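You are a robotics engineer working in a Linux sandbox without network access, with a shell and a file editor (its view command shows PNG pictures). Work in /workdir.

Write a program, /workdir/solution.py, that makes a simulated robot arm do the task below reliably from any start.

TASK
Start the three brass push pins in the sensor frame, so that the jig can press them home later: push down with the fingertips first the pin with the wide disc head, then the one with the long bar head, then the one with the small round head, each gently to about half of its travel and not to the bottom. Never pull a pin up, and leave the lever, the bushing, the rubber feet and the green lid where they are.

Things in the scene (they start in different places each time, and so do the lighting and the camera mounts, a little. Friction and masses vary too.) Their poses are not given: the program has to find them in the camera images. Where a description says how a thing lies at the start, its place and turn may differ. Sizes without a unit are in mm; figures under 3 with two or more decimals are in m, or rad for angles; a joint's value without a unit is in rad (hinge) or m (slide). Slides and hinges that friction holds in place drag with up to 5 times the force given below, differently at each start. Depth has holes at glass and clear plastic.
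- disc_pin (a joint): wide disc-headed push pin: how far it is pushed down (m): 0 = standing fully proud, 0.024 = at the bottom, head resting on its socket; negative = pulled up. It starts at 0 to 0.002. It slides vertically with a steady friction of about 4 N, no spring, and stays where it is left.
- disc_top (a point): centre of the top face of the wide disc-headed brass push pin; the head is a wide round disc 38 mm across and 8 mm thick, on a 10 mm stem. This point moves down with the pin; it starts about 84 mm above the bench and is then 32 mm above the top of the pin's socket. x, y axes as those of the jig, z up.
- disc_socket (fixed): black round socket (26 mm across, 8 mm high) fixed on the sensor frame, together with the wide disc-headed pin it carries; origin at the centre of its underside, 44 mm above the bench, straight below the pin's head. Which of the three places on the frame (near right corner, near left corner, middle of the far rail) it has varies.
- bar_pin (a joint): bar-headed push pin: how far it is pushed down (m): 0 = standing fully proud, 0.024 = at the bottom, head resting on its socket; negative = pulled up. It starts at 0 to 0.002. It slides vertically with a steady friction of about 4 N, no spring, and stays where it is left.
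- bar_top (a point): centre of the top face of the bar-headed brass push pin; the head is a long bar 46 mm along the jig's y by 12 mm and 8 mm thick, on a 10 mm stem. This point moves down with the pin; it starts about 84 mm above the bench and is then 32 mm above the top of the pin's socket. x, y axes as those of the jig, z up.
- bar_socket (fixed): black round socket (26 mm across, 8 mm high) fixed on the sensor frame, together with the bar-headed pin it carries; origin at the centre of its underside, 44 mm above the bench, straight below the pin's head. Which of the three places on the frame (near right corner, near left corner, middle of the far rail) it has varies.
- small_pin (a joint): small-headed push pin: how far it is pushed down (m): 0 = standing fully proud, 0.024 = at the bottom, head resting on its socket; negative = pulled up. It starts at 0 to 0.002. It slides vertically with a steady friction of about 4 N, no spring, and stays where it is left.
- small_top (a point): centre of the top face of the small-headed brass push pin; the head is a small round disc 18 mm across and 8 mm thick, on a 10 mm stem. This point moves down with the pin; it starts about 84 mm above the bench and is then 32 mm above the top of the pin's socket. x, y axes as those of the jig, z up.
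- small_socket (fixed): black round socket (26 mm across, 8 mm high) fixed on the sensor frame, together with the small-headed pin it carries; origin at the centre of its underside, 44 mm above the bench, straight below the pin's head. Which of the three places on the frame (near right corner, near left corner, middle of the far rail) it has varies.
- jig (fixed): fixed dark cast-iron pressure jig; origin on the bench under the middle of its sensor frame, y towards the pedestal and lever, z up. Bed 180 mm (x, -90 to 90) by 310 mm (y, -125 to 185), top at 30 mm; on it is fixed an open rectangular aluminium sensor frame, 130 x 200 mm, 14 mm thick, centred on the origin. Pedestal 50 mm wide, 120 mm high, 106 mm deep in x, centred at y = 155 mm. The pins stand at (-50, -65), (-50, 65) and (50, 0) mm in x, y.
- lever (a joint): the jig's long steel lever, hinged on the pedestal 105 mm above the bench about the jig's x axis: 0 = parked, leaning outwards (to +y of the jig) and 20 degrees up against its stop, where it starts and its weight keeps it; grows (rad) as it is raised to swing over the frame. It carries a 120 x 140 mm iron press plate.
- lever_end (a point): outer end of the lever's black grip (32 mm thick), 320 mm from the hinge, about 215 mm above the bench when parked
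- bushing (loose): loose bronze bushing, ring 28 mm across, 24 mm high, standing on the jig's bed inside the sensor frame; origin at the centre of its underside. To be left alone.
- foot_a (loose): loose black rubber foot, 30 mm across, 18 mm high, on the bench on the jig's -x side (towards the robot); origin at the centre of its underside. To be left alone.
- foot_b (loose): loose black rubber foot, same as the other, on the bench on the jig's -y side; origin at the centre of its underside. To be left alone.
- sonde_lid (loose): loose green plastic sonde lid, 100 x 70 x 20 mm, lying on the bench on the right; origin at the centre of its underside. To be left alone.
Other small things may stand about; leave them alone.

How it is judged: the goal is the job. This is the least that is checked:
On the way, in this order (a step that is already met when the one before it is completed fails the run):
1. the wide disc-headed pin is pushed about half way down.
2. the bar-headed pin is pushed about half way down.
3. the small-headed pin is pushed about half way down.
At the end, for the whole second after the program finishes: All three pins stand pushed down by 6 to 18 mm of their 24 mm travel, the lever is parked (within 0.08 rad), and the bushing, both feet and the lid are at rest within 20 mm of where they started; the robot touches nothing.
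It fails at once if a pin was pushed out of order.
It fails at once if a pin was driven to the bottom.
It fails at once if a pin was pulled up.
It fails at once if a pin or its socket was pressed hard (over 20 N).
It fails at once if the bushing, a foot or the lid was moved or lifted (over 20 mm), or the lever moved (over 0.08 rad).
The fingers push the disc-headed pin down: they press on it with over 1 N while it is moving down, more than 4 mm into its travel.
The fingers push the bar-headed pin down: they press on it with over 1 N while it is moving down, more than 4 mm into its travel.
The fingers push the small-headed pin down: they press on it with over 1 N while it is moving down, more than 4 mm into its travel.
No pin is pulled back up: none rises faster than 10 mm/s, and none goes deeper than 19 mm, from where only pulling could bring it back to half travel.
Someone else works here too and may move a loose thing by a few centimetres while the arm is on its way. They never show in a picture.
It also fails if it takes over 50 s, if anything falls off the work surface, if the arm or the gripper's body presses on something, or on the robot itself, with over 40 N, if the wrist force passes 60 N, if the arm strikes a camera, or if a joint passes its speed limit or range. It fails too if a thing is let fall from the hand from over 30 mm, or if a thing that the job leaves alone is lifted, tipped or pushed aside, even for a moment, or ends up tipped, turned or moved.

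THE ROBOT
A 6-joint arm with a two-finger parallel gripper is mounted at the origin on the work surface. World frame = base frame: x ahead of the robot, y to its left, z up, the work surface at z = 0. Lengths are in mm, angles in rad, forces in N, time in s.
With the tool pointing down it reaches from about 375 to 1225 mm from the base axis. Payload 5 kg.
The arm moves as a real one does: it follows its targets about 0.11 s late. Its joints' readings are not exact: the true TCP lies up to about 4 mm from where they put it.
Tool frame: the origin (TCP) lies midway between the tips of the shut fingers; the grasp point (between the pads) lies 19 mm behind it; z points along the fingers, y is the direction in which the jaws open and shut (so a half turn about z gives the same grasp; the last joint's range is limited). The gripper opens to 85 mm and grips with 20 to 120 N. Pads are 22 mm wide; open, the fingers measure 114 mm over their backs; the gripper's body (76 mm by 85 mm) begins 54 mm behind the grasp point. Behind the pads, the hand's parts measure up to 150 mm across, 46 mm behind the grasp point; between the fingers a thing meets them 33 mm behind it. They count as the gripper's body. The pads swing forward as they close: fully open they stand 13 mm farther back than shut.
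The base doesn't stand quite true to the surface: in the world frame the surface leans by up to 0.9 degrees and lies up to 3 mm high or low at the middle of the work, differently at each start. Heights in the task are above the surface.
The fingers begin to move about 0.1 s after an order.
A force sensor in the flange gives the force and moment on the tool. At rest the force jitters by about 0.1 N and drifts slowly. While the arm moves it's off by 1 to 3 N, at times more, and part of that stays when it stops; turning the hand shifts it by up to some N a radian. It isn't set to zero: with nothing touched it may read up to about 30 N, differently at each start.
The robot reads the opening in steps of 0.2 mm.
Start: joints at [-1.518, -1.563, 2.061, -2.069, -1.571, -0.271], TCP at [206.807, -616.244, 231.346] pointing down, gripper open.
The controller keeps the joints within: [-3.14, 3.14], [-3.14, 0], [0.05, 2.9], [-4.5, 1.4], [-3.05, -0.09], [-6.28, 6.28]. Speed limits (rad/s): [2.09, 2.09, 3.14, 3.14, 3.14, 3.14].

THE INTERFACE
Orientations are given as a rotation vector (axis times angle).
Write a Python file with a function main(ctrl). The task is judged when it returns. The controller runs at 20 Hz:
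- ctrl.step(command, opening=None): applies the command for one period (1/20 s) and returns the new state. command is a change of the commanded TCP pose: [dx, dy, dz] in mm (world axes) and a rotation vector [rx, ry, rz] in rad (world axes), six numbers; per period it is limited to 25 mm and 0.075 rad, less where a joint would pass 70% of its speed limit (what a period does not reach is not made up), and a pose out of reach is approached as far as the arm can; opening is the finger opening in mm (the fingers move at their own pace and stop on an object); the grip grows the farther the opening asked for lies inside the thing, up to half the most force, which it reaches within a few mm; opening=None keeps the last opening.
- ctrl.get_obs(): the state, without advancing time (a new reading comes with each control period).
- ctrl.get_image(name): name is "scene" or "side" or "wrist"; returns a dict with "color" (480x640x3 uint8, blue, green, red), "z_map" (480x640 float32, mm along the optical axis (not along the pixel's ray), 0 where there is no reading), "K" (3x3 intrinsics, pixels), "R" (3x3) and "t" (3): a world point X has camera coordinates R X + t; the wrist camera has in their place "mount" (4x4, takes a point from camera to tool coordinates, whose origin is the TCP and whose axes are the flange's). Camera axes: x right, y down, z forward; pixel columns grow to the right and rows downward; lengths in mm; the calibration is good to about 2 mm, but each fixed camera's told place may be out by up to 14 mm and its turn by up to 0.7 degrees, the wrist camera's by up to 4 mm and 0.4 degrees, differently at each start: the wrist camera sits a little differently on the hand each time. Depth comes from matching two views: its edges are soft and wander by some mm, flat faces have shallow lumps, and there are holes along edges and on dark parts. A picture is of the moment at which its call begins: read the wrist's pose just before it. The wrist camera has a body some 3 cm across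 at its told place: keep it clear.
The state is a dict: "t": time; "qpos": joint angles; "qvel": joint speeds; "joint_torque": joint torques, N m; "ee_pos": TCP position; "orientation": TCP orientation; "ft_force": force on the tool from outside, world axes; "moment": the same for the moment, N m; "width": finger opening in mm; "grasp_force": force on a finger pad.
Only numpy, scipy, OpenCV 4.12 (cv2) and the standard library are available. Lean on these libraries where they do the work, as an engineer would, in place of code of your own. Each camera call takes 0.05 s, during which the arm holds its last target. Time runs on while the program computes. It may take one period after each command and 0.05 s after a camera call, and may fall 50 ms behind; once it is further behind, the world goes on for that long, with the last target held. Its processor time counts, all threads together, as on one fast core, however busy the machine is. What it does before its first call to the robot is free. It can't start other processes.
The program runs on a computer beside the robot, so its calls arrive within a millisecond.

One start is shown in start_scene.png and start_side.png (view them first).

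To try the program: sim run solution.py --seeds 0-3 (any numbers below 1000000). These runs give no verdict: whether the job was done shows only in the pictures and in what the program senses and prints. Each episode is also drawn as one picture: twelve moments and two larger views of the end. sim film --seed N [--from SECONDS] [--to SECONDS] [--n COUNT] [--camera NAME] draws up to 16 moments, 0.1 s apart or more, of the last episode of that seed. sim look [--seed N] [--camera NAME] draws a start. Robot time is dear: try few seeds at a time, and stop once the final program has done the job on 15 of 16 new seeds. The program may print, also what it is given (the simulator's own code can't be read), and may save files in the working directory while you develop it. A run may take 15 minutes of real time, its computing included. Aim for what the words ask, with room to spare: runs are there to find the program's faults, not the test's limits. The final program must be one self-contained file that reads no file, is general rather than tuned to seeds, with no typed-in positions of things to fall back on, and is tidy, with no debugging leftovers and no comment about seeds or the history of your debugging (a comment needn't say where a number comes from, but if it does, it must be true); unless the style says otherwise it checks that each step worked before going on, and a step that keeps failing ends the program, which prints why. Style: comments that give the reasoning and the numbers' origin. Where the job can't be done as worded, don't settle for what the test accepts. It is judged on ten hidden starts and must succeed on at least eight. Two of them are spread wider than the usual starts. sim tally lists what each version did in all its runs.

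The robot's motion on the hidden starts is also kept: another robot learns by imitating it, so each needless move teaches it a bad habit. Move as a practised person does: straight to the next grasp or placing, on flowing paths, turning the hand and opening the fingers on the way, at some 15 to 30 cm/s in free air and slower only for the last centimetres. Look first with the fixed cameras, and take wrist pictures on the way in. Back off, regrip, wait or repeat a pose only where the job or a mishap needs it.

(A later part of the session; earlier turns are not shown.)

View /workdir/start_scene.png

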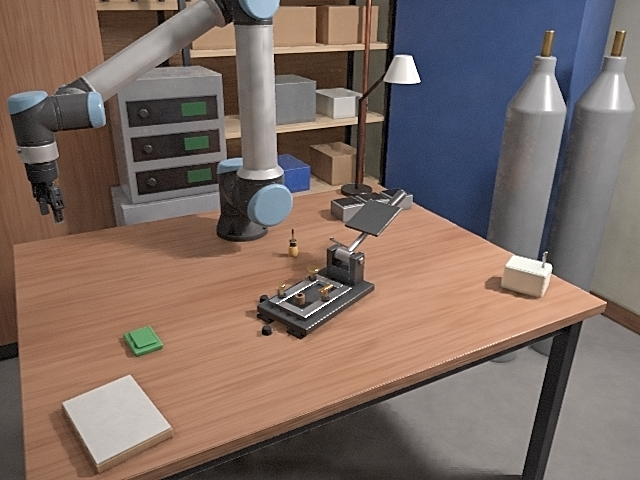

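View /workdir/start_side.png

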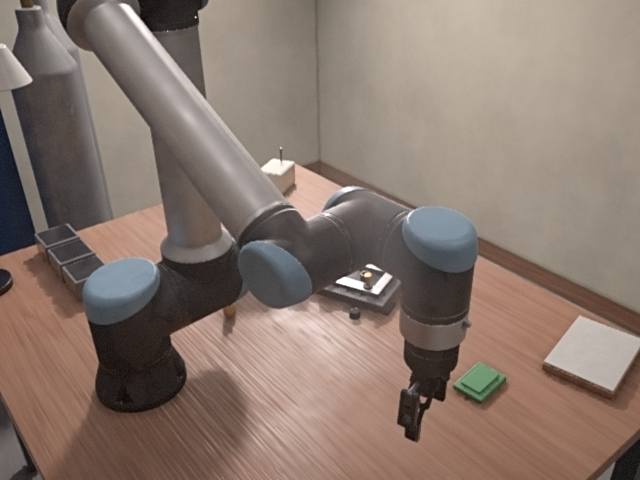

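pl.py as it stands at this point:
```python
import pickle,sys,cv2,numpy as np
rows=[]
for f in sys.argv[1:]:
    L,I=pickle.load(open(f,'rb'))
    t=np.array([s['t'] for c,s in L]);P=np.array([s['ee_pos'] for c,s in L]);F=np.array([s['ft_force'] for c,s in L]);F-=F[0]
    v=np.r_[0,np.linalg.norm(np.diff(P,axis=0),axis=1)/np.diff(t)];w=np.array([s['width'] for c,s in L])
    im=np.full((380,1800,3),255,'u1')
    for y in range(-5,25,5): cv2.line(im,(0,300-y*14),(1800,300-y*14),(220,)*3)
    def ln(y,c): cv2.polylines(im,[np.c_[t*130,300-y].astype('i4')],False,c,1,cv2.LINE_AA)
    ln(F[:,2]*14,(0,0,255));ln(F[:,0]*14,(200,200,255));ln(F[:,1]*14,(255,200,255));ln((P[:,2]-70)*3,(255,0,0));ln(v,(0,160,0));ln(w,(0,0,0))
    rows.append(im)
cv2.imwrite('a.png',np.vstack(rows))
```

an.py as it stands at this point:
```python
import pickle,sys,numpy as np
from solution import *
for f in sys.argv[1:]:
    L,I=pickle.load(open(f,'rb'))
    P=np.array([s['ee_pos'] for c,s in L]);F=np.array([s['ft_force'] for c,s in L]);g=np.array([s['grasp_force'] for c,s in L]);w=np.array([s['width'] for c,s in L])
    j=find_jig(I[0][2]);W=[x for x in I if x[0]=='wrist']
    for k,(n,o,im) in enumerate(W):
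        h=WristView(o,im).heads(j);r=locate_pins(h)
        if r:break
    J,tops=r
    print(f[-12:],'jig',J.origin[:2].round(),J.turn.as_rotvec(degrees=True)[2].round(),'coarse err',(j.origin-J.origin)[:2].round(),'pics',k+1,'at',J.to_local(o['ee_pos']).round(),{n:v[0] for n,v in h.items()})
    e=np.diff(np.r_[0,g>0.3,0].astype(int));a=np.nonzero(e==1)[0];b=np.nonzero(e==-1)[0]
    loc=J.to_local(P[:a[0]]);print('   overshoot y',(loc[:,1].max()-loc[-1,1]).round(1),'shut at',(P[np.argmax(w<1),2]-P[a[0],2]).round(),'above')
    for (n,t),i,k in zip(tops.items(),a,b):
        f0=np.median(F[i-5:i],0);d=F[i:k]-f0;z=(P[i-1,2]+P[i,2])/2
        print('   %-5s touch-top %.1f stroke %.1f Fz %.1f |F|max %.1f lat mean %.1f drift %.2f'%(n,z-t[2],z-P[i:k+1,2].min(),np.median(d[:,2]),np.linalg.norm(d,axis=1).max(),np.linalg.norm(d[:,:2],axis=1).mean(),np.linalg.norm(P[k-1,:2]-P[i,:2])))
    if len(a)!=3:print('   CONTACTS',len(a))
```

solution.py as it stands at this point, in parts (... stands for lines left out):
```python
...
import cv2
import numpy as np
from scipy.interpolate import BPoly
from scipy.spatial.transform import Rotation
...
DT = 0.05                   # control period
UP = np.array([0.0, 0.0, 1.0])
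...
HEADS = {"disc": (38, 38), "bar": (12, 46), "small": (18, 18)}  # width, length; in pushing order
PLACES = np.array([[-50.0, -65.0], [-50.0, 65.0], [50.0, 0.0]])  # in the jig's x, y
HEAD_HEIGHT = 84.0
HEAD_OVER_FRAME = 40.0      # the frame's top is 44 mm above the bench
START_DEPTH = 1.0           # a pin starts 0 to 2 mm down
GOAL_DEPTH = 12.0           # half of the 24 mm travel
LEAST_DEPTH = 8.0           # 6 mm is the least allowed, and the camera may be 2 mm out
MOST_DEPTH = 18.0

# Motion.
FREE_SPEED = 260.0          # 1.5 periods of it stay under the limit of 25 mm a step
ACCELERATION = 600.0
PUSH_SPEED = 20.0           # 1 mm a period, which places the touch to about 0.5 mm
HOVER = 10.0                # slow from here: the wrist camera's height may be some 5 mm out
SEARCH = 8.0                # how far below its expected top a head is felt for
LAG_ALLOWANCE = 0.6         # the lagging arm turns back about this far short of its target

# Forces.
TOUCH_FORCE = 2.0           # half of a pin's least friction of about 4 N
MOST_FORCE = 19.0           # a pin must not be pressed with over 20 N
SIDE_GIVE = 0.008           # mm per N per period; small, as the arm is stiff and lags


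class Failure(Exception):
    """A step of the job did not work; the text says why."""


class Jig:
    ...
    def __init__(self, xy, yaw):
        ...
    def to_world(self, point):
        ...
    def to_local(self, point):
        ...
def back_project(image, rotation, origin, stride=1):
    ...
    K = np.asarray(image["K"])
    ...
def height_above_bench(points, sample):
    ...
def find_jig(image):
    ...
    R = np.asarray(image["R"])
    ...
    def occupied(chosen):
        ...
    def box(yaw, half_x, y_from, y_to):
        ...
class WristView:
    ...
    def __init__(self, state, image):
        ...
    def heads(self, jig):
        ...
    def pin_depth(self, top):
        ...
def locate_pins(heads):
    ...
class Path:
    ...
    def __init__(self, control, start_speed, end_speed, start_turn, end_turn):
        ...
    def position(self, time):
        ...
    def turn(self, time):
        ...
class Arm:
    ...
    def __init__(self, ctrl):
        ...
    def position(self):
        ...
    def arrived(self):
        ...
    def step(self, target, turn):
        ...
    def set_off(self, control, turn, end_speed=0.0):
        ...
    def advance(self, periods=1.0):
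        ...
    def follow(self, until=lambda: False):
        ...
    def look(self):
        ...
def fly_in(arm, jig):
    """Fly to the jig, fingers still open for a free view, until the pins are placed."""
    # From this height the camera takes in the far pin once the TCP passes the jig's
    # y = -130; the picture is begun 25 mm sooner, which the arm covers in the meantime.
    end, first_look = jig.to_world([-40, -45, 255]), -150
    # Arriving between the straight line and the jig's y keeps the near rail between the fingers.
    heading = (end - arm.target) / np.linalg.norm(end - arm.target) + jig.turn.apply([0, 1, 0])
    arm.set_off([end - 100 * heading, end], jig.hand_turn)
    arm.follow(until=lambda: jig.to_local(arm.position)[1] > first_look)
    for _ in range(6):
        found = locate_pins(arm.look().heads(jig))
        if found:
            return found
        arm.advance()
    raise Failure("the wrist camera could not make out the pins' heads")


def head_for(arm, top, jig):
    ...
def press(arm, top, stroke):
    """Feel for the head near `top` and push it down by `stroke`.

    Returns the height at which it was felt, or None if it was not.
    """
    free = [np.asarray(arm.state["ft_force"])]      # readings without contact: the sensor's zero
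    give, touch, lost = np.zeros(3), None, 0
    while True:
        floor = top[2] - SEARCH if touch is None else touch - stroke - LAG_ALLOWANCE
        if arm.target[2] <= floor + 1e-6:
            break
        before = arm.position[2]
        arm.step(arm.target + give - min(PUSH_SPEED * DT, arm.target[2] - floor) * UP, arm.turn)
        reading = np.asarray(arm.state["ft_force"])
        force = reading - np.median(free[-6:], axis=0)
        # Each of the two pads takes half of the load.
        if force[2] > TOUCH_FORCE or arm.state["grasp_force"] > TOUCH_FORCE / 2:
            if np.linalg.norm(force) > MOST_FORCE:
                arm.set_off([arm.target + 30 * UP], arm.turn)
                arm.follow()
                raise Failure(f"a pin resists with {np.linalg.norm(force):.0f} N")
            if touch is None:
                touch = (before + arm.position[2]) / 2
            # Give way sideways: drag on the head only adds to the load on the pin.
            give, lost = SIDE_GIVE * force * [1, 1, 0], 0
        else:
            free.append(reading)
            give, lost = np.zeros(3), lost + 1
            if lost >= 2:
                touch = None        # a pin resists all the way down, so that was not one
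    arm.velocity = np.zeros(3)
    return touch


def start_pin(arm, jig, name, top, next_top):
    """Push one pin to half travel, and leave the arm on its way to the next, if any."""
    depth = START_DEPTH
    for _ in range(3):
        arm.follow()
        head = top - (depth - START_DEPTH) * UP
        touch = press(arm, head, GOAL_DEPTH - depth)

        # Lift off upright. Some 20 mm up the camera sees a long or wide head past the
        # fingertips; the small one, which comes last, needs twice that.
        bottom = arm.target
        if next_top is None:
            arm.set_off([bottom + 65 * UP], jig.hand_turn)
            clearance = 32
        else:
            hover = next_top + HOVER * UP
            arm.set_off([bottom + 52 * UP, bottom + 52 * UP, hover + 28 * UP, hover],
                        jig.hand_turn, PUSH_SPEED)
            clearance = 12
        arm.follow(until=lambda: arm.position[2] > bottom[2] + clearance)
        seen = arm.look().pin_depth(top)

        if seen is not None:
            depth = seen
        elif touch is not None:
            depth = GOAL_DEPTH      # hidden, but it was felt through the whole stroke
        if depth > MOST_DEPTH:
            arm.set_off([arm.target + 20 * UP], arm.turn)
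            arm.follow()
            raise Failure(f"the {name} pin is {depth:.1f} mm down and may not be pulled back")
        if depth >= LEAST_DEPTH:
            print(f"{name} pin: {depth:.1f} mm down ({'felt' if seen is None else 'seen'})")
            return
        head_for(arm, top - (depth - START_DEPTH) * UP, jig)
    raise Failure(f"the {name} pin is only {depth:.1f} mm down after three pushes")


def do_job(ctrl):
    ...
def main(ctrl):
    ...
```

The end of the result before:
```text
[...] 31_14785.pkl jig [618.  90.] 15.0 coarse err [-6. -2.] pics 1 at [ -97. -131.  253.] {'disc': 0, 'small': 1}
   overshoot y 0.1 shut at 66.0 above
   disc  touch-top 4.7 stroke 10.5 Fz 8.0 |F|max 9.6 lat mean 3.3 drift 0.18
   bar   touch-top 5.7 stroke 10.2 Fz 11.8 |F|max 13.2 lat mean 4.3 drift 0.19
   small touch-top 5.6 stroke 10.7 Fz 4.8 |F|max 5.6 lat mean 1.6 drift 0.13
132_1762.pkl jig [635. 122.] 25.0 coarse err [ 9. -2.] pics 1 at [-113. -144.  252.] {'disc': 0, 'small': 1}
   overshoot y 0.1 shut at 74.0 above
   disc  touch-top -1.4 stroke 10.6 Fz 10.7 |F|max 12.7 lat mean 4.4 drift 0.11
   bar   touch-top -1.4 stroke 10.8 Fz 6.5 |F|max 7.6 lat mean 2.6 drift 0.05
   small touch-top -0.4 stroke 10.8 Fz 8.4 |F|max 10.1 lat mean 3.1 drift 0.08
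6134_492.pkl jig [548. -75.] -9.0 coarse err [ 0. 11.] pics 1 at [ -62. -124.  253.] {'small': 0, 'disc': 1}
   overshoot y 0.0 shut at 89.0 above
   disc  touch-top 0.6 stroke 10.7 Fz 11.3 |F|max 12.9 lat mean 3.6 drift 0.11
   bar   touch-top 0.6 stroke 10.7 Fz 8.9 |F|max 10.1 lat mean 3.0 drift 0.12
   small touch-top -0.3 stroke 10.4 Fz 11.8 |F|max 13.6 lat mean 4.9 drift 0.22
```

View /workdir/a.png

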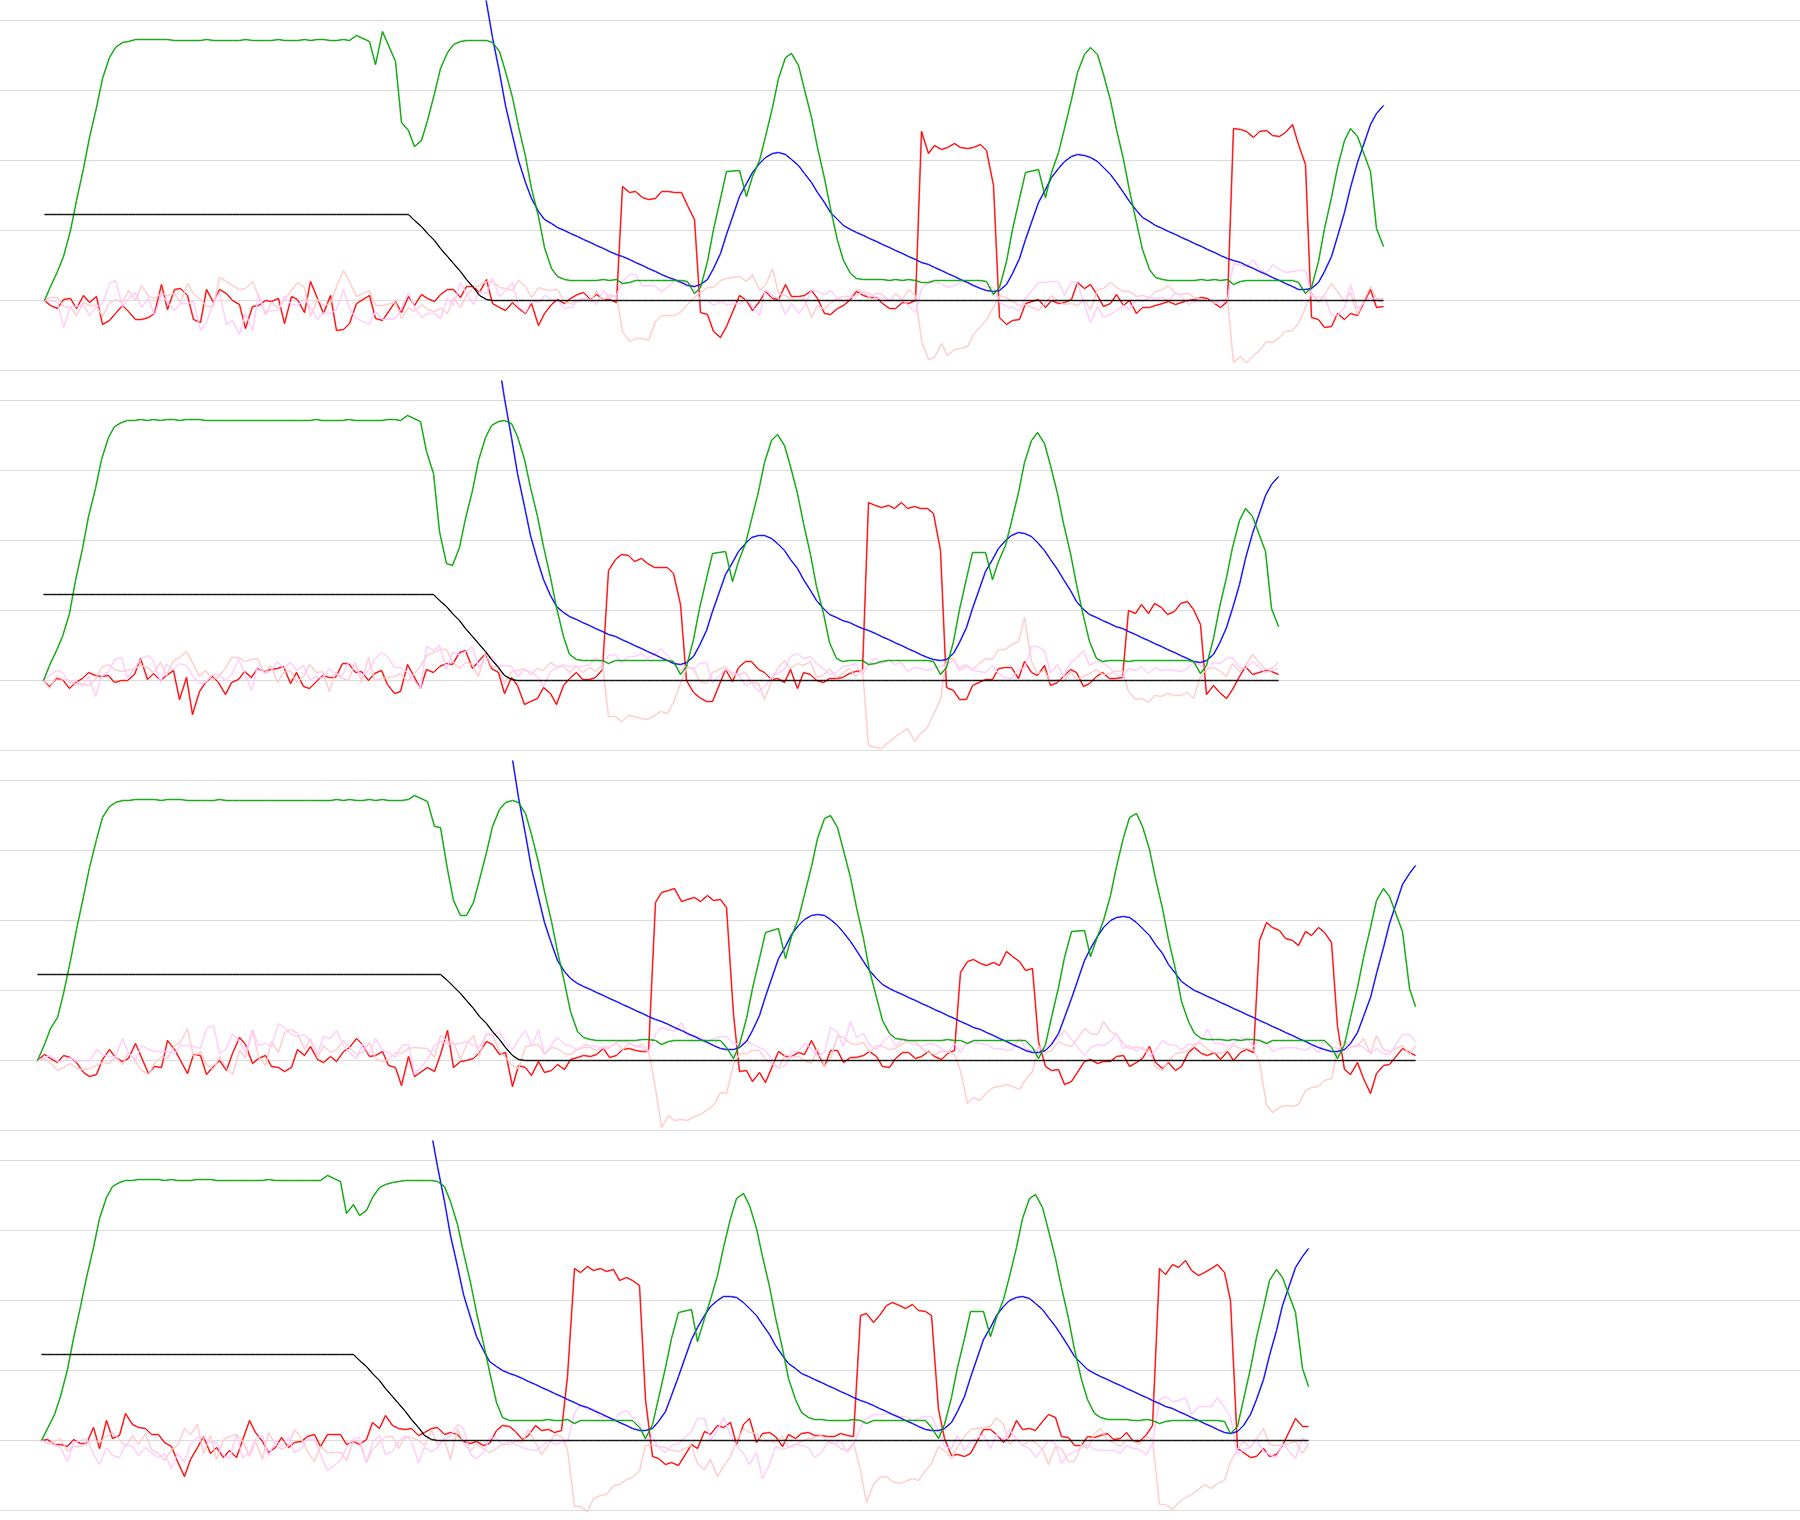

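```bash
cd /workdir; cat > v3.py <<'E'
import pickle,sys,cv2,numpy as np
rows=[]
for f in sys.argv[1:]:
    L,I=pickle.load(open(f,'rb'));W=[x[2]['color'] for x in I if x[0]=='wrist']
    rows.append(np.hstack([W[0]]+W[-3:]))
cv2.imwrite('a.png',cv2.resize(np.vstack(rows),None,fx=.75,fy=.75,interpolation=cv2.INTER_AREA))
E
python3 v3.py d/run_*
```

View /workdir/a.png

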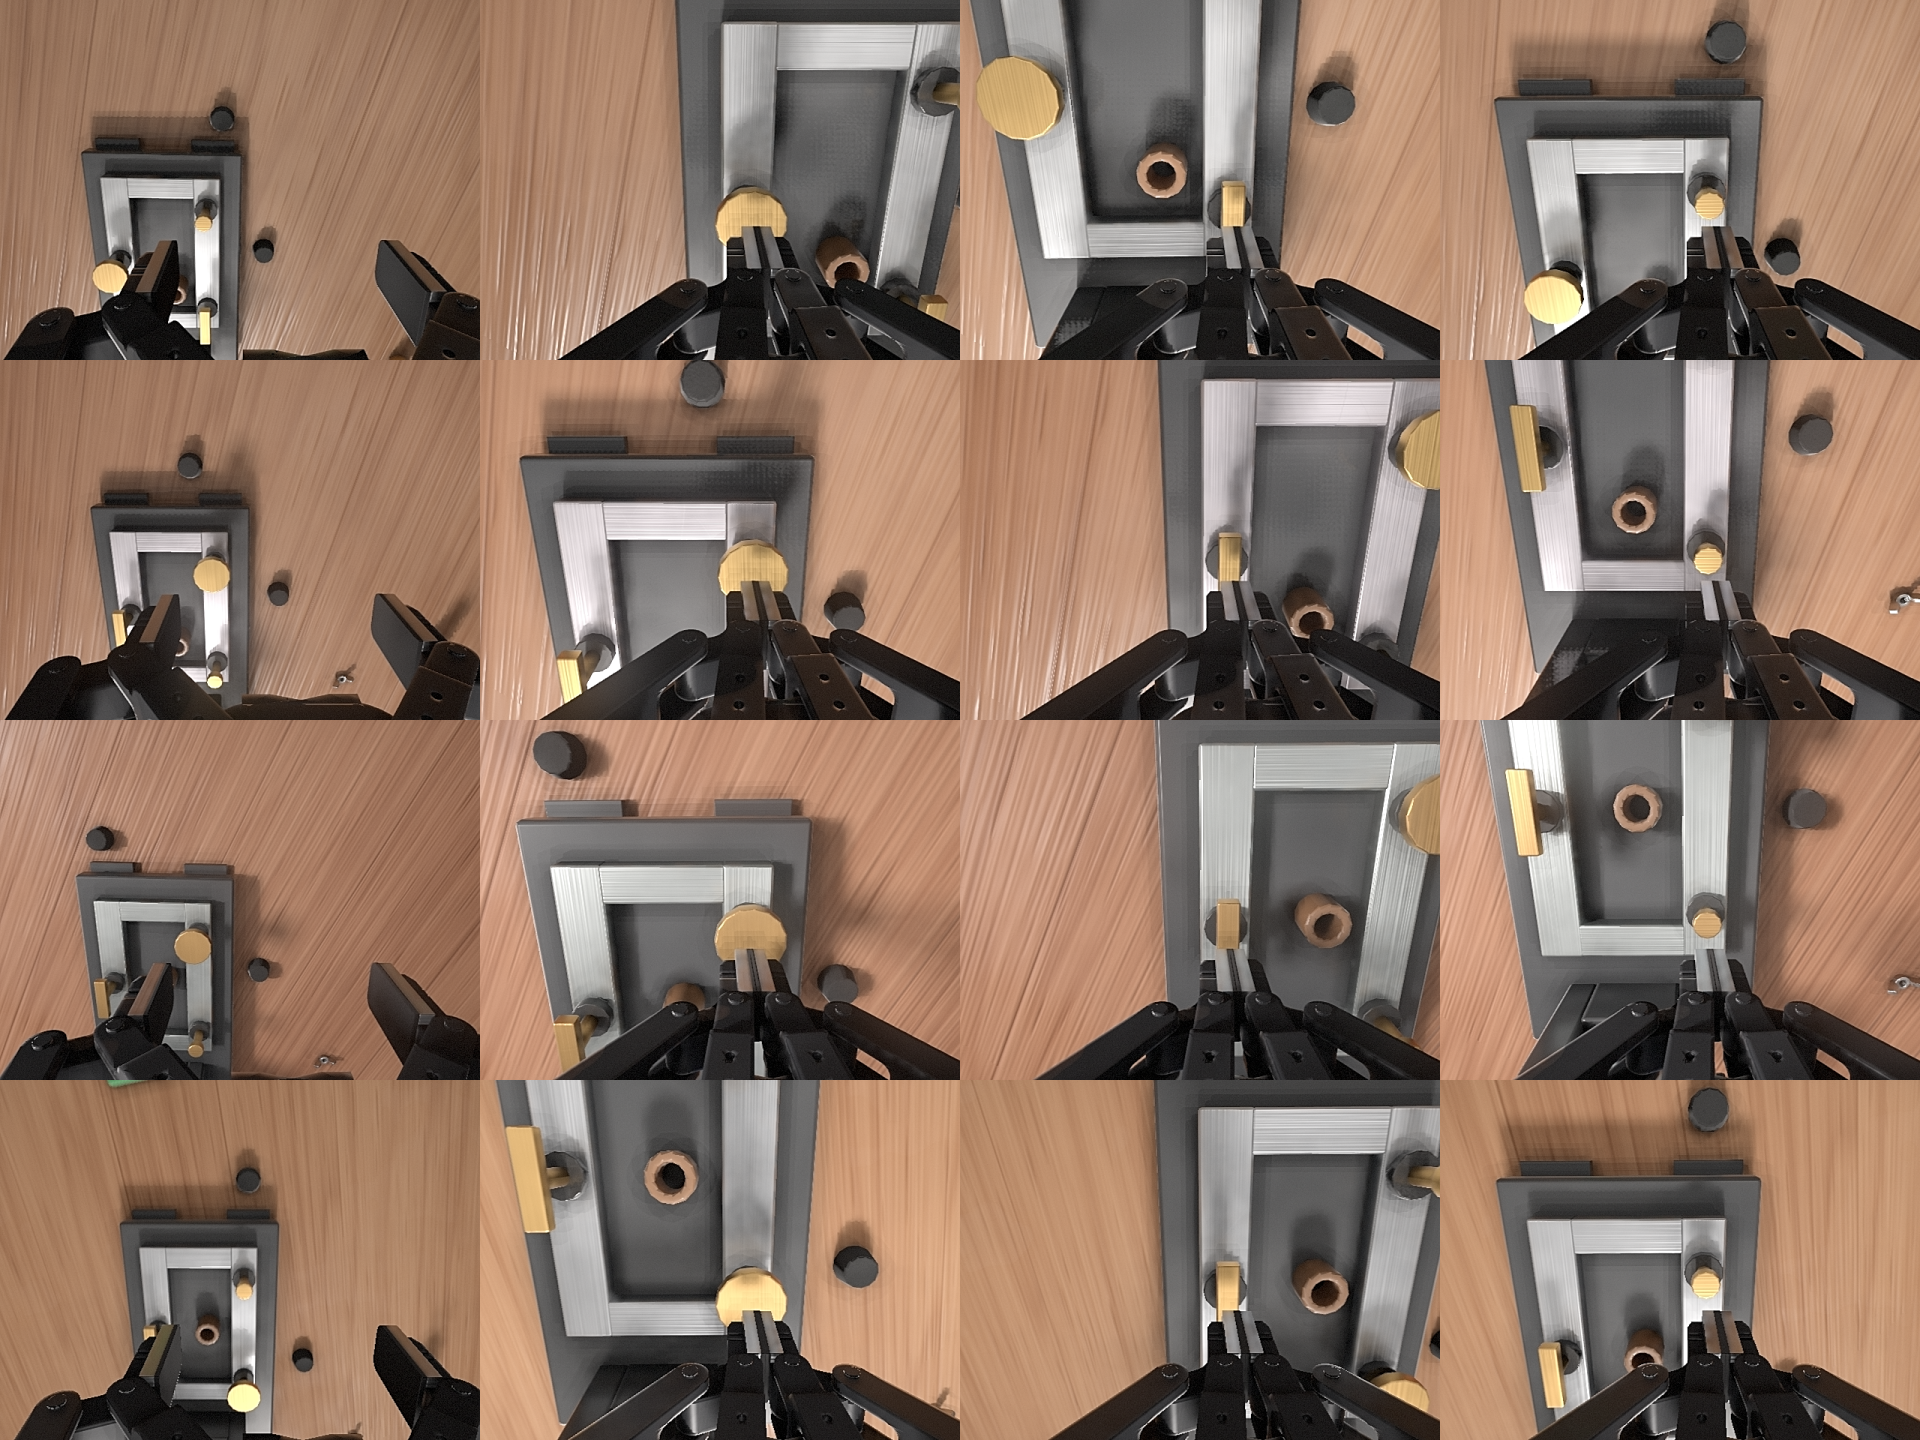

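```bash
cd /workdir; python3 - <<'E'
s=open('solution.py').read()
def r(a,b):
    global s
    assert s.count(a)==1,a
    s=s.replace(a,b)
r('SIDE_GIVE = 0.008           # mm per N per period; small, as the arm is stiff and lags\n','')
r('HOVER = 10.0                # slow from here: the wrist camera\'s height may be some 5 mm out','HOVER = 12.0                # slow from here: twice the 6 mm a seen height may be out')
r('SEARCH = 8.0                #','SEARCH = 10.0               #')
r('LAG_ALLOWANCE = 0.6         # the lagging arm turns back about this far short of its target','LAG_ALLOWANCE = 1.1         # measured: the lagging arm turns back this far short of its target')
r('give, touch, lost = np.zeros(3), None, 0','touch, lost = None, 0')
r('arm.target + give - min','arm.target - min')
r('''            # Give way sideways: drag on the head only adds to the load on the pin.
            give, lost = SIDE_GIVE * force * [1, 1, 0], 0
''','            lost = 0\n')
r('give, lost = np.zeros(3), lost + 1','lost += 1')
r('''            break
        before''','''            return touch
        before''')
r('''    arm.velocity = np.zeros(3)
    return touch
''','')
r('''    # From this height the camera takes in the far pin once the TCP passes the jig's
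    # y = -130; the picture is begun 25 mm sooner, which the arm covers in the meantime.
    end, first_look = jig.to_world([-40, -45, 255]), -150
    # Arriving between the straight line and the jig's y keeps the near rail between the fingers.
    heading = (end - arm.target) / np.linalg.norm(end - arm.target) + jig.turn.apply([0, 1, 0])
    arm.set_off([end - 100 * heading, end], jig.hand_turn)
''','''    # From this height the camera takes in the pin by the pedestal once the TCP passes
    # the jig's y = -130; the arm covers the other 20 mm while the picture is begun.
    end, first_look = jig.to_world([-28, -45, 255]), -150
    # Arriving nearly along the jig's y keeps its near rail in view between the fingers.
    straight = (end - arm.target) / np.linalg.norm(end - arm.target)
    arm.set_off([end - 90 * straight - 140 * jig.turn.apply([0, 1, 0]), end], jig.hand_turn)
''')
r('''        # Lift off upright. Some 20 mm up the camera sees a long or wide head past the
        # fingertips; the small one, which comes last, needs twice that.
''','''        # Lift off upright. Some 20 mm up the camera sees a long or wide head past the
        # fingertips; the small one, which comes last, needs twice that. The picture is
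        # begun about 8 mm sooner, as the hand rises on meanwhile.
''')
open('solution.py','w').write(s)
open('retry.py','w').write(s.replace('touch = press(arm, head, GOAL_DEPTH - depth)','touch = press(arm, head, 4 if depth == START_DEPTH else GOAL_DEPTH - depth)')+open('wrap.py').read())
E
mv d/run_* old; sim run retry.py --seeds 3; python3 pl.py d/run_*; mv d/run_* old
```

View /workdir/a.png

```text
seed 3: ran (17.72 s, 0.42 s of it while the program computed)
  peaks (forces smoothed over 0.04 s; joint_speed as a share of its limit): {'wrist_N': 12.89, 'joint_speed': 0.24}
  printed:
    disc pin: 11.8 mm down (seen)
    bar pin: 11.7 mm down (seen)
    small pin: 11.8 mm down (seen)
    d/run_1799216239_5878.pkl
seed 3 drawn, picture: /workdir/pics/film_18_3.png
1 run
```

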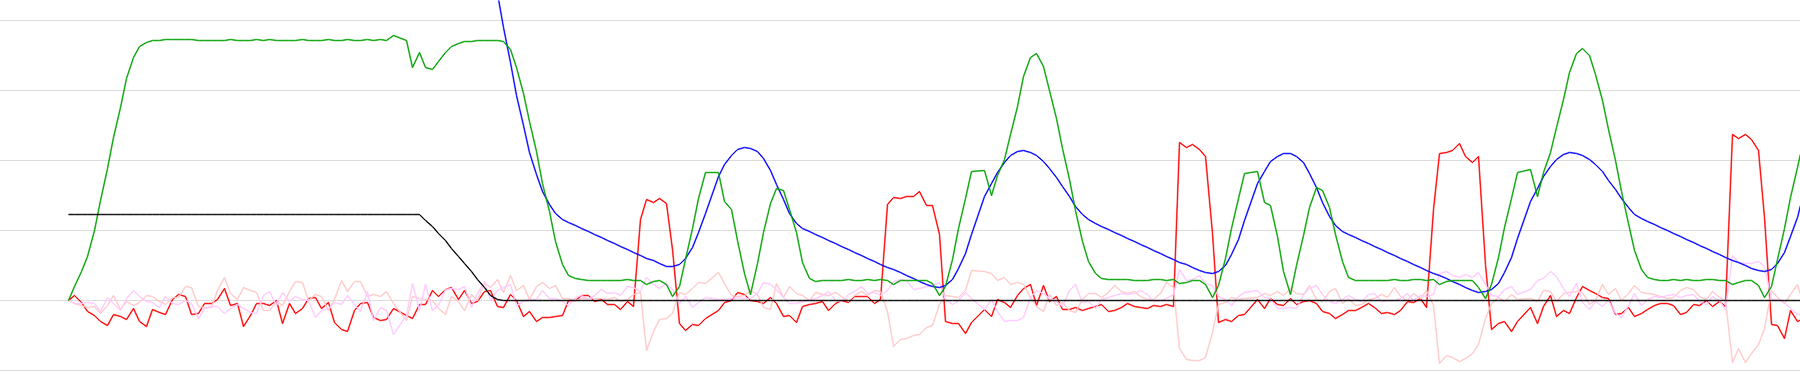

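```bash
cd /workdir; cat solution.py wrap.py > dev.py; sim run dev.py --seeds 100-107 | grep -v drawn; python3 an.py d/run_*; python3 pl.py d/run_*
```

```text
seed 100: ran (12.56 s, 0.31 s of it while the program computed)
  peaks (forces smoothed over 0.04 s; joint_speed as a share of its limit): {'wrist_N': 13.28, 'joint_speed': 0.29}
  printed:
    disc pin: 12.0 mm down (seen)
    bar pin: 12.4 mm down (seen)
    small pin: 12.4 mm down (seen)
    d/run_1799216293_14990.pkl
seed 101: ran (11.95 s, 0.35 s of it while the program computed)
  peaks (forces smoothed over 0.04 s; joint_speed as a share of its limit): {'wrist_N': 12.87, 'joint_speed': 0.25}
  printed:
    disc pin: 11.7 mm down (seen)
    bar pin: 12.7 mm down (seen)
    small pin: 12.2 mm down (seen)
    d/run_1799216287_13380.pkl
seed 102: ran (11.51 s, 0.31 s of it while the program computed)
  peaks (forces smoothed over 0.04 s; joint_speed as a share of its limit): {'wrist_N': 13.21, 'joint_speed': 0.29}
  printed:
    disc pin: 11.8 mm down (seen)
    bar pin: 12.3 mm down (seen)
    small pin: 12.5 mm down (seen)
    d/run_1799216287_12828.pkl
seed 103: ran (12.19 s, 0.24 s of it while the program computed)
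  peaks (forces smoothed over 0.04 s; joint_speed as a share of its limit): {'wrist_N': 13.02, 'joint_speed': 0.28}
  printed:
    disc pin: 12.5 mm down (seen)
    bar pin: 12.7 mm down (seen)
    small pin: 11.8 mm down (seen)
    d/run_1799216288_3041.pkl
seed 104: ran (12.09 s, 0.24 s of it while the program computed)
  peaks (forces smoothed over 0.04 s; joint_speed as a share of its limit): {'wrist_N': 13.28, 'joint_speed': 0.33}
  printed:
    disc pin: 11.1 mm down (seen)
    bar pin: 12.6 mm down (seen)
    small pin: 12.2 mm down (seen)
    d/run_1799216322_2471.pkl
seed 105: ran (12.01 s, 0.31 s of it while the program computed)
  peaks (forces smoothed over 0.04 s; joint_speed as a share of its limit): {'wrist_N': 13.3, 'joint_speed': 0.27}
  printed:
    disc pin: 12.0 mm down (seen)
    bar pin: 12.0 mm down (seen)
    small pin: 12.0 mm down (seen)
    d/run_1799216326_5308.pkl
seed 106: ran (12.26 s, 0.16 s of it while the program computed)
  peaks (forces smoothed over 0.04 s; joint_speed as a share of its limit): {'wrist_N': 13.02, 'joint_speed': 0.23}
  printed:
    disc pin: 11.3 mm down (seen)
    bar pin: 11.9 mm down (seen)
    small pin: 12.9 mm down (seen)
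    d/run_1799216323_1246.pkl
seed 107: ran (11.92 s, 0.23 s of it while the program computed)
  peaks (forces smoothed over 0.04 s; joint_speed as a share of its limit): {'wrist_N': 13.22, 'joint_speed': 0.26}
  printed:
    disc pin: 11.9 mm down (seen)
    bar pin: 11.8 mm down (seen)
    small pin: 13.5 mm down (seen)
    d/run_1799216329_1305.pkl
8 run
87_12828.pkl jig [479. -78.] -3.0 coarse err [-3. -2.] pics 2 at [-38. -87. 254.] {'small': 0, 'disc': 1}
   overshoot y 0.0 shut at 95.0 above
   disc  touch-top 2.6 stroke 11.2 Fz 8.4 |F|max 9.9 lat mean 4.0 drift 0.11
   bar   touch-top 2.6 stroke 11.2 Fz 8.2 |F|max 9.5 lat mean 3.9 drift 0.08
   small touch-top 2.6 stroke 11.2 Fz 11.4 |F|max 13.4 lat mean 4.6 drift 0.15
87_13380.pkl jig [ 580. -162.] -7.0 coarse err [ 8. -6.] pics 1 at [ -47. -140.  253.] {'small': 0, 'bar': 1}
   overshoot y 0.1 shut at 84.0 above
   disc  touch-top -0.3 stroke 10.9 Fz 11.5 |F|max 13.5 lat mean 5.0 drift 0.07
   bar   touch-top -2.3 stroke 11.0 Fz 10.1 |F|max 11.3 lat mean 4.2 drift 0.05
   small touch-top -2.3 stroke 11.0 Fz 12.1 |F|max 13.9 lat mean 4.4 drift 0.07
288_3041.pkl jig [546.  31.] 9.0 coarse err [  2. -15.] pics 2 at [ -42. -103.  254.] {'disc': 0, 'bar': 1}
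   overshoot y 0.8 shut at 72.0 above
   disc  touch-top -0.4 stroke 11.1 Fz 12.1 |F|max 13.7 lat mean 5.3 drift 0.12
   bar   touch-top 0.6 stroke 12.0 Fz 11.6 |F|max 13.4 lat mean 4.5 drift 0.23
   small touch-top 1.7 stroke 11.1 Fz 12.5 |F|max 14.4 lat mean 4.9 drift 0.03
93_14990.pkl jig [550.  87.] 1.0 coarse err [22.  1.] pics 1 at [ -26. -130.  253.] {'bar': 0, 'disc': 1}
   overshoot y 0.0 shut at 99.0 above
   disc  touch-top -0.3 stroke 11.2 Fz 11.7 |F|max 13.7 lat mean 5.4 drift 0.09
   bar   touch-top -0.4 stroke 11.2 Fz 10.0 |F|max 11.5 lat mean 4.6 drift 0.05
   small touch-top -0.4 stroke 11.3 Fz 4.6 |F|max 5.9 lat mean 2.3 drift 0.01
322_2471.pkl jig [522. -33.] -23.0 coarse err [2. 9.] pics 1 at [ -33. -121.  253.] {'small': 0, 'disc': 1}
   overshoot y 0.0 shut at 87.0 above
   disc  touch-top -0.4 stroke 11.1 Fz 11.6 |F|max 13.7 lat mean 5.5 drift 0.07
   bar   touch-top -2.4 stroke 11.1 Fz 10.1 |F|max 11.7 lat mean 4.4 drift 0.05
   small touch-top -1.3 stroke 11.2 Fz 11.8 |F|max 13.4 lat mean 5.3 drift 0.07
323_1246.pkl jig [666. -59.] 14.0 coarse err [ 2. -5.] pics 1 at [ -84. -140.  253.] {'small': 0, 'disc': 1}
   overshoot y 0.1 shut at 104.0 above
   disc  touch-top -1.4 stroke 11.0 Fz 12.2 |F|max 13.9 lat mean 5.0 drift 0.27
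   bar   touch-top -0.4 stroke 11.1 Fz 7.2 |F|max 8.6 lat mean 3.1 drift 0.18
   small touch-top -2.3 stroke 11.1 Fz 10.5 |F|max 11.7 lat mean 4.4 drift 0.08
326_5308.pkl jig [587. -46.] -3.0 coarse err [  1. -10.] pics 1 at [ -52. -141.  253.] {'bar': 0, 'small': 1}
   overshoot y 0.0 shut at 86.0 above
   disc  touch-top -0.4 stroke 11.1 Fz 10.5 |F|max 12.4 lat mean 5.5 drift 0.03
   bar   touch-top -0.4 stroke 11.3 Fz 6.1 |F|max 7.1 lat mean 2.6 drift 0.03
   small touch-top 0.6 stroke 11.1 Fz 11.7 |F|max 13.7 lat mean 5.6 drift 0.14
329_1305.pkl jig [558. -61.] 0.0 coarse err [ 22. -11.] pics 2 at [-17. -93. 254.] {'disc': 0, 'bar': 1}
   overshoot y 4.9 shut at 76.0 above
   disc  touch-top 0.6 stroke 11.3 Fz 5.0 |F|max 6.1 lat mean 2.2 drift 0.05
   bar   touch-top 2.6 stroke 12.2 Fz 6.9 |F|max 8.3 lat mean 3.2 drift 0.09
   small touch-top -0.4 stroke 11.1 Fz 12.1 |F|max 13.5 lat mean 5.1 drift 0.05
```

```bash
cd /workdir; python3 v3.py d/run_*12828.pkl d/run_*_3041.pkl d/run_*_1305.pkl; python3 - <<'E'
from solution import *
s=np.array([206.8,-616.2,231.3])
for x in (440,480,520):
  for y in (-200,0,200):
    o=[]
    for yaw in (-40,0,40):
        j=Jig((x,y),np.radians(yaw));e=j.to_world([-28,-45,255]);st=(e-s)/np.linalg.norm(e-s)
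        p=Path([s,e-90*st-140*j.turn.apply([0,1,0]),e],0,0,j.turn,j.turn).curve(np.linspace(0,1,99))
        o.append(np.hypot(p[:,0],p[:,1]).min().round())
    print(x,y,o)
E
```

View /workdir/a.png

```text
440 -200 [np.float64(444.0), np.float64(479.0), np.float64(514.0)]
440 0 [np.float64(358.0), np.float64(414.0), np.float64(451.0)]
440 200 [np.float64(307.0), np.float64(376.0), np.float64(441.0)]
480 -200 [np.float64(476.0), np.float64(514.0), np.float64(549.0)]
480 0 [np.float64(389.0), np.float64(452.0), np.float64(490.0)]
480 200 [np.float64(336.0), np.float64(405.0), np.float64(467.0)]
520 -200 [np.float64(506.0), np.float64(550.0), np.float64(585.0)]
520 0 [np.float64(419.0), np.float64(487.0), np.float64(530.0)]
520 200 [np.float64(363.0), np.float64(432.0), np.float64(490.0)]
```

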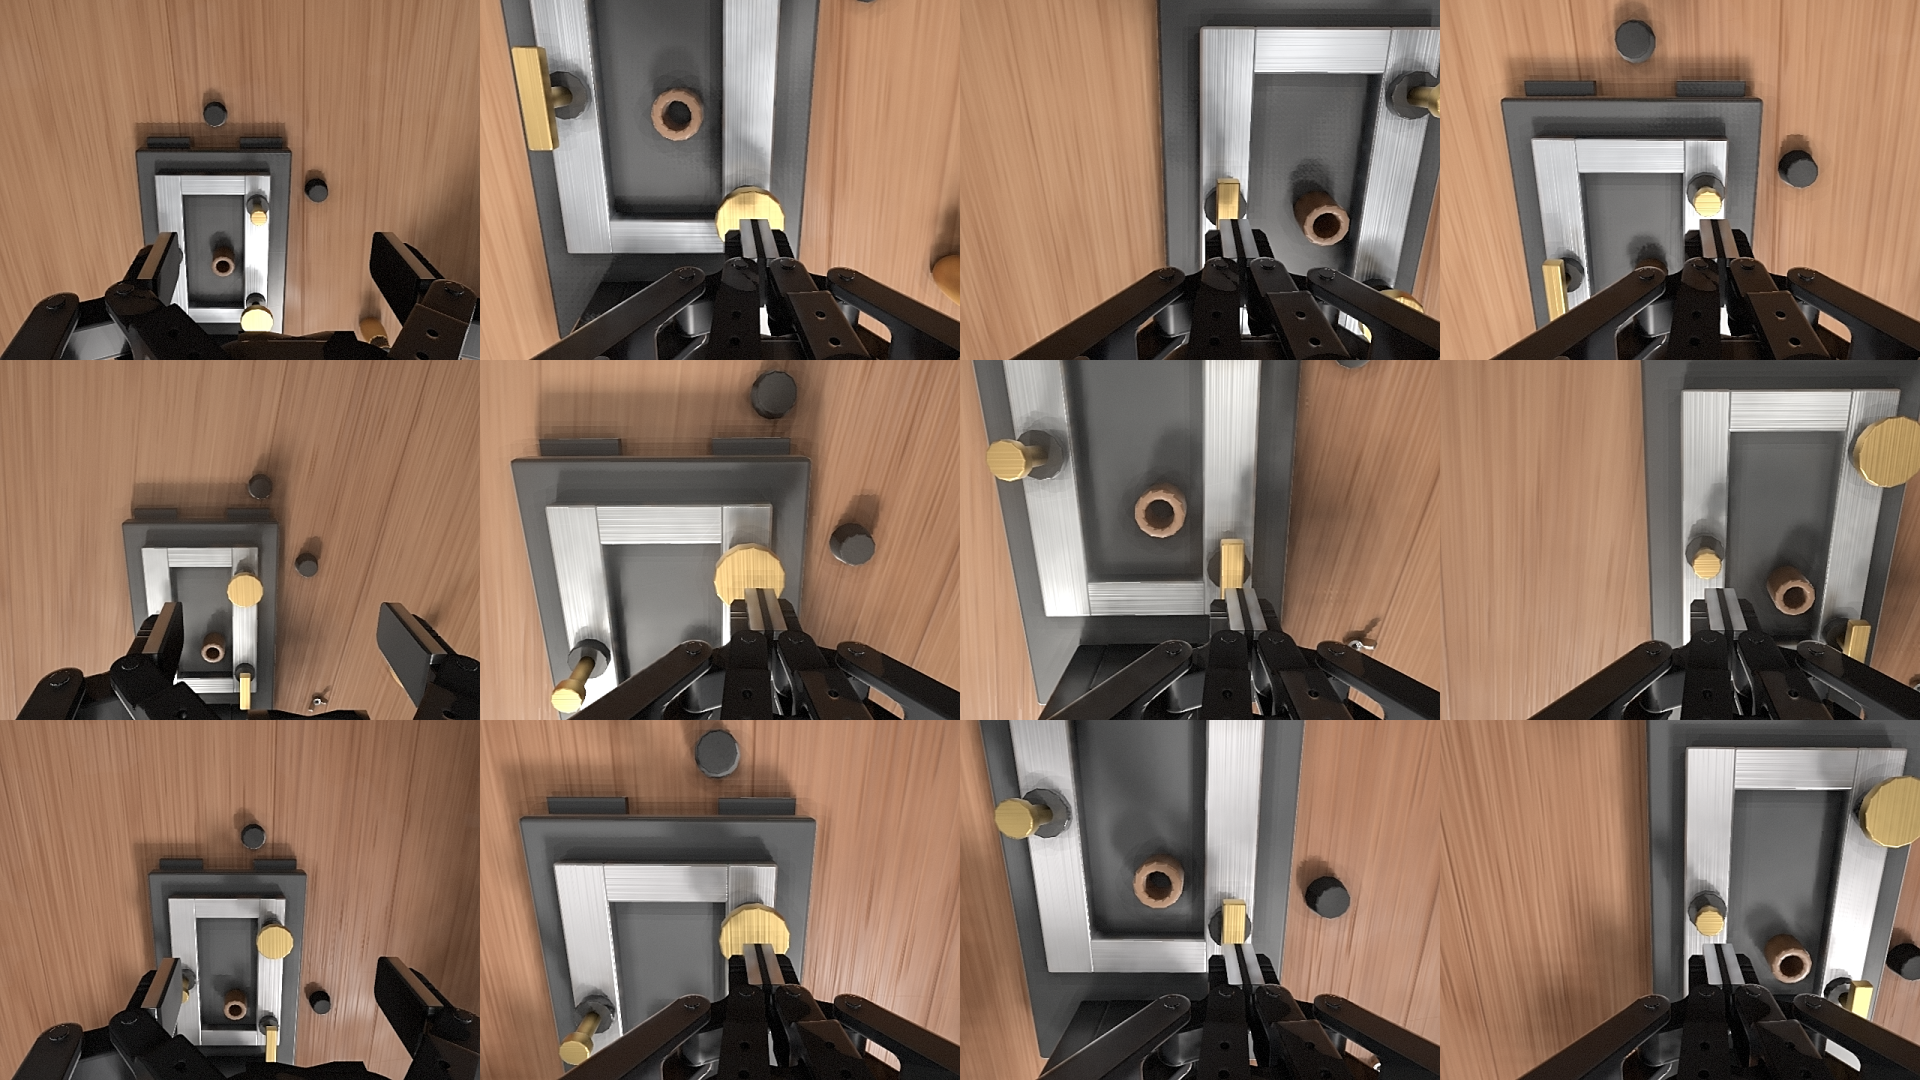

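```bash
cd /workdir; python3 - <<'E'
s=open('solution.py').read()
def r(a,b):
    global s
    assert s.count(a)==1,a
    s=s.replace(a,b)
r("the jig's y = -130; the arm","the jig's y = -120; the arm")
r("255]), -150","255]), -140")
r('''    arm.set_off([end - 90 * straight - 140 * jig.turn.apply([0, 1, 0]), end], jig.hand_turn)
''','''    bow = end - 90 * straight - 140 * jig.turn.apply([0, 1, 0])
    # Bowing out to 470 mm or more keeps the flight outside the inner reach of 375 mm.
    bow[:2] *= max(1.0, 470 / np.linalg.norm(bow[:2]))
    arm.set_off([bow, end], jig.hand_turn)
''')
open('solution.py','w').write(s)
from solution import *
s=np.array([206.8,-616.2,231.3]);o=[]
for x in (440,480,520):
  for y in (-200,0,100,200):
    for yaw in (-40,0,40):
        j=Jig((x,y),np.radians(yaw));e=j.to_world([-28,-45,255]);st=(e-s)/np.linalg.norm(e-s)
        b=e-90*st-140*j.turn.apply([0,1,0]);b[:2]*=max(1,470/np.linalg.norm(b[:2]))
        p=Path([s,b,e],0,0,j.turn,j.turn).curve(np.linspace(0,1,99))
        o.append(np.hypot(p[:,0],p[:,1]).min().round())
print(min(o))
E
mv d/run_* old; cat solution.py wrap.py > dev.py; sim run dev.py --seeds 200-207 | grep -v drawn; python3 an.py d/run_*
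```

```text
390.0
seed 200: ran (12.4 s, 0.45 s of it while the program computed)
  peaks (forces smoothed over 0.04 s; joint_speed as a share of its limit): {'wrist_N': 12.9, 'joint_speed': 0.23}
  printed:
    disc pin: 11.9 mm down (seen)
    bar pin: 12.3 mm down (seen)
    small pin: 12.8 mm down (seen)
    d/run_1799216423_7939.pkl
seed 201: ran (11.67 s, 0.33 s of it while the program computed)
  peaks (forces smoothed over 0.04 s; joint_speed as a share of its limit): {'wrist_N': 13.04, 'joint_speed': 0.27}
  printed:
    disc pin: 11.8 mm down (seen)
    bar pin: 11.3 mm down (seen)
    small pin: 12.3 mm down (seen)
    d/run_1799216416_1618.pkl
seed 202: ran (12.04 s, 0.19 s of it while the program computed)
  peaks (forces smoothed over 0.04 s; joint_speed as a share of its limit): {'wrist_N': 10.04, 'joint_speed': 0.32}
  printed:
    disc pin: 12.1 mm down (seen)
    bar pin: 12.7 mm down (seen)
    small pin: 12.5 mm down (seen)
    d/run_1799216416_8143.pkl
seed 203: ran (11.42 s, 0.42 s of it while the program computed)
  peaks (forces smoothed over 0.04 s; joint_speed as a share of its limit): {'wrist_N': 12.97, 'joint_speed': 0.25}
  printed:
    disc pin: 11.7 mm down (seen)
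    bar pin: 12.3 mm down (seen)
    small pin: 12.9 mm down (seen)
    d/run_1799216421_8079.pkl
seed 204: ran (12.08 s, 0.23 s of it while the program computed)
  peaks (forces smoothed over 0.04 s; joint_speed as a share of its limit): {'wrist_N': 13.13, 'joint_speed': 0.29}
  printed:
    disc pin: 11.2 mm down (seen)
    bar pin: 12.2 mm down (seen)
    small pin: 11.9 mm down (seen)
    d/run_1799216451_2590.pkl
seed 205: ran (11.62 s, 0.23 s of it while the program computed)
  peaks (forces smoothed over 0.04 s; joint_speed as a share of its limit): {'wrist_N': 12.99, 'joint_speed': 0.29}
  printed:
    disc pin: 11.4 mm down (seen)
    bar pin: 12.3 mm down (seen)
    small pin: 12.3 mm down (seen)
    d/run_1799216454_7352.pkl
seed 206: ran (11.54 s, 0.14 s of it while the program computed)
  peaks (forces smoothed over 0.04 s; joint_speed as a share of its limit): {'wrist_N': 12.86, 'joint_speed': 0.29}
  printed:
    disc pin: 11.9 mm down (seen)
    bar pin: 10.6 mm down (seen)
    small pin: 12.8 mm down (seen)
    d/run_1799216458_16330.pkl
seed 207: ran (11.89 s, 0.44 s of it while the program computed)
  peaks (forces smoothed over 0.04 s; joint_speed as a share of its limit): {'wrist_N': 13.31, 'joint_speed': 0.26}
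  printed:
    disc pin: 10.9 mm down (seen)
    bar pin: 12.2 mm down (seen)
    small pin: 12.2 mm down (seen)
    d/run_1799216459_901.pkl
8 run
416_1618.pkl jig [512. -90.] 4.0 coarse err [ 4. 18.] pics 1 at [ -48. -101.  253.] {'disc': 0, 'small': 1}
   overshoot y 14.1 shut at 77.0 above
   disc  touch-top -0.4 stroke 11.2 Fz 7.2 |F|max 8.8 lat mean 3.0 drift 0.08
   bar   touch-top 1.6 stroke 11.1 Fz 10.6 |F|max 12.1 lat mean 4.3 drift 0.14
   small touch-top 0.7 stroke 11.2 Fz 11.9 |F|max 13.8 lat mean 5.4 drift 0.07
416_8143.pkl jig [485.  51.] 4.0 coarse err [ -1. -11.] pics 1 at [ -48. -139.  253.] {'bar': 0, 'disc': 1}
   overshoot y 0.0 shut at 100.0 above
   disc  touch-top 0.6 stroke 11.3 Fz 4.1 |F|max 5.1 lat mean 2.4 drift 0.03
   bar   touch-top 0.6 stroke 11.3 Fz 6.8 |F|max 8.0 lat mean 2.6 drift 0.02
   small touch-top 0.6 stroke 11.2 Fz 9.3 |F|max 10.9 lat mean 4.3 drift 0.08
421_8079.pkl jig [581. -72.] 6.0 coarse err [15. -8.] pics 1 at [ -46. -129.  253.] {'bar': 0, 'small': 1}
   overshoot y 0.1 shut at 76.0 above
   disc  touch-top 5.7 stroke 11.1 Fz 7.3 |F|max 8.4 lat mean 3.2 drift 0.03
   bar   touch-top 3.6 stroke 11.2 Fz 5.9 |F|max 6.9 lat mean 2.5 drift 0.13
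   small touch-top 4.7 stroke 11.1 Fz 11.6 |F|max 13.3 lat mean 5.2 drift 0.03
423_7939.pkl jig [655. -71.] 5.0 coarse err [ 5. -1.] pics 2 at [-37. -85. 254.] {'bar': 0, 'disc': 1}
   overshoot y 0.0 shut at 93.0 above
   disc  touch-top 0.7 stroke 11.0 Fz 11.4 |F|max 13.6 lat mean 4.8 drift 0.07
   bar   touch-top 0.7 stroke 11.0 Fz 11.7 |F|max 13.2 lat mean 4.8 drift 0.08
   small touch-top 1.7 stroke 10.9 Fz 11.8 |F|max 13.2 lat mean 4.5 drift 0.15
451_2590.pkl jig [538.  43.] 7.0 coarse err [10.  5.] pics 1 at [ -45. -117.  253.] {'disc': 0, 'small': 1}
   overshoot y 3.0 shut at 69.0 above
   disc  touch-top -0.3 stroke 11.1 Fz 11.8 |F|max 13.4 lat mean 5.3 drift 0.06
   bar   touch-top -0.3 stroke 11.1 Fz 11.8 |F|max 13.4 lat mean 5.3 drift 0.06
   small touch-top 0.6 stroke 11.3 Fz 6.7 |F|max 7.9 lat mean 3.0 drift 0.06
454_7352.pkl jig [ 503. -123.] -22.0 coarse err [-3.  3.] pics 1 at [ -31. -123.  253.] {'disc': 0, 'small': 1}
   overshoot y 1.2 shut at 69.0 above
   disc  touch-top -2.3 stroke 11.1 Fz 11.8 |F|max 13.5 lat mean 5.4 drift 0.04
   bar   touch-top -1.3 stroke 11.1 Fz 11.8 |F|max 13.8 lat mean 5.2 drift 0.03
   small touch-top -0.4 stroke 11.1 Fz 11.3 |F|max 13.8 lat mean 5.3 drift 0.24
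58_16330.pkl jig [549.  -6.] 1.0 coarse err [-1.  6.] pics 1 at [ -51. -112.  254.] {'disc': 0, 'bar': 1}
   overshoot y 6.2 shut at 72.0 above
   disc  touch-top 1.7 stroke 11.2 Fz 7.2 |F|max 8.6 lat mean 3.1 drift 0.03
   bar   touch-top 3.6 stroke 11.0 Fz 11.9 |F|max 13.6 lat mean 4.4 drift 0.28
   small touch-top 3.6 stroke 12.0 Fz 10.1 |F|max 11.7 lat mean 3.5 drift 0.27
6459_901.pkl jig [ 563. -115.] -3.0 coarse err [ 1. 11.] pics 1 at [ -49. -107.  253.] {'disc': 0, 'small': 1}
   overshoot y 9.3 shut at 68.0 above
   disc  touch-top -0.4 stroke 11.1 Fz 11.9 |F|max 14.2 lat mean 5.7 drift 0.05
   bar   touch-top -1.4 stroke 11.0 Fz 11.9 |F|max 13.8 lat mean 5.4 drift 0.02
   small touch-top 0.7 stroke 11.2 Fz 10.5 |F|max 12.0 lat mean 4.6 drift 0.11
```

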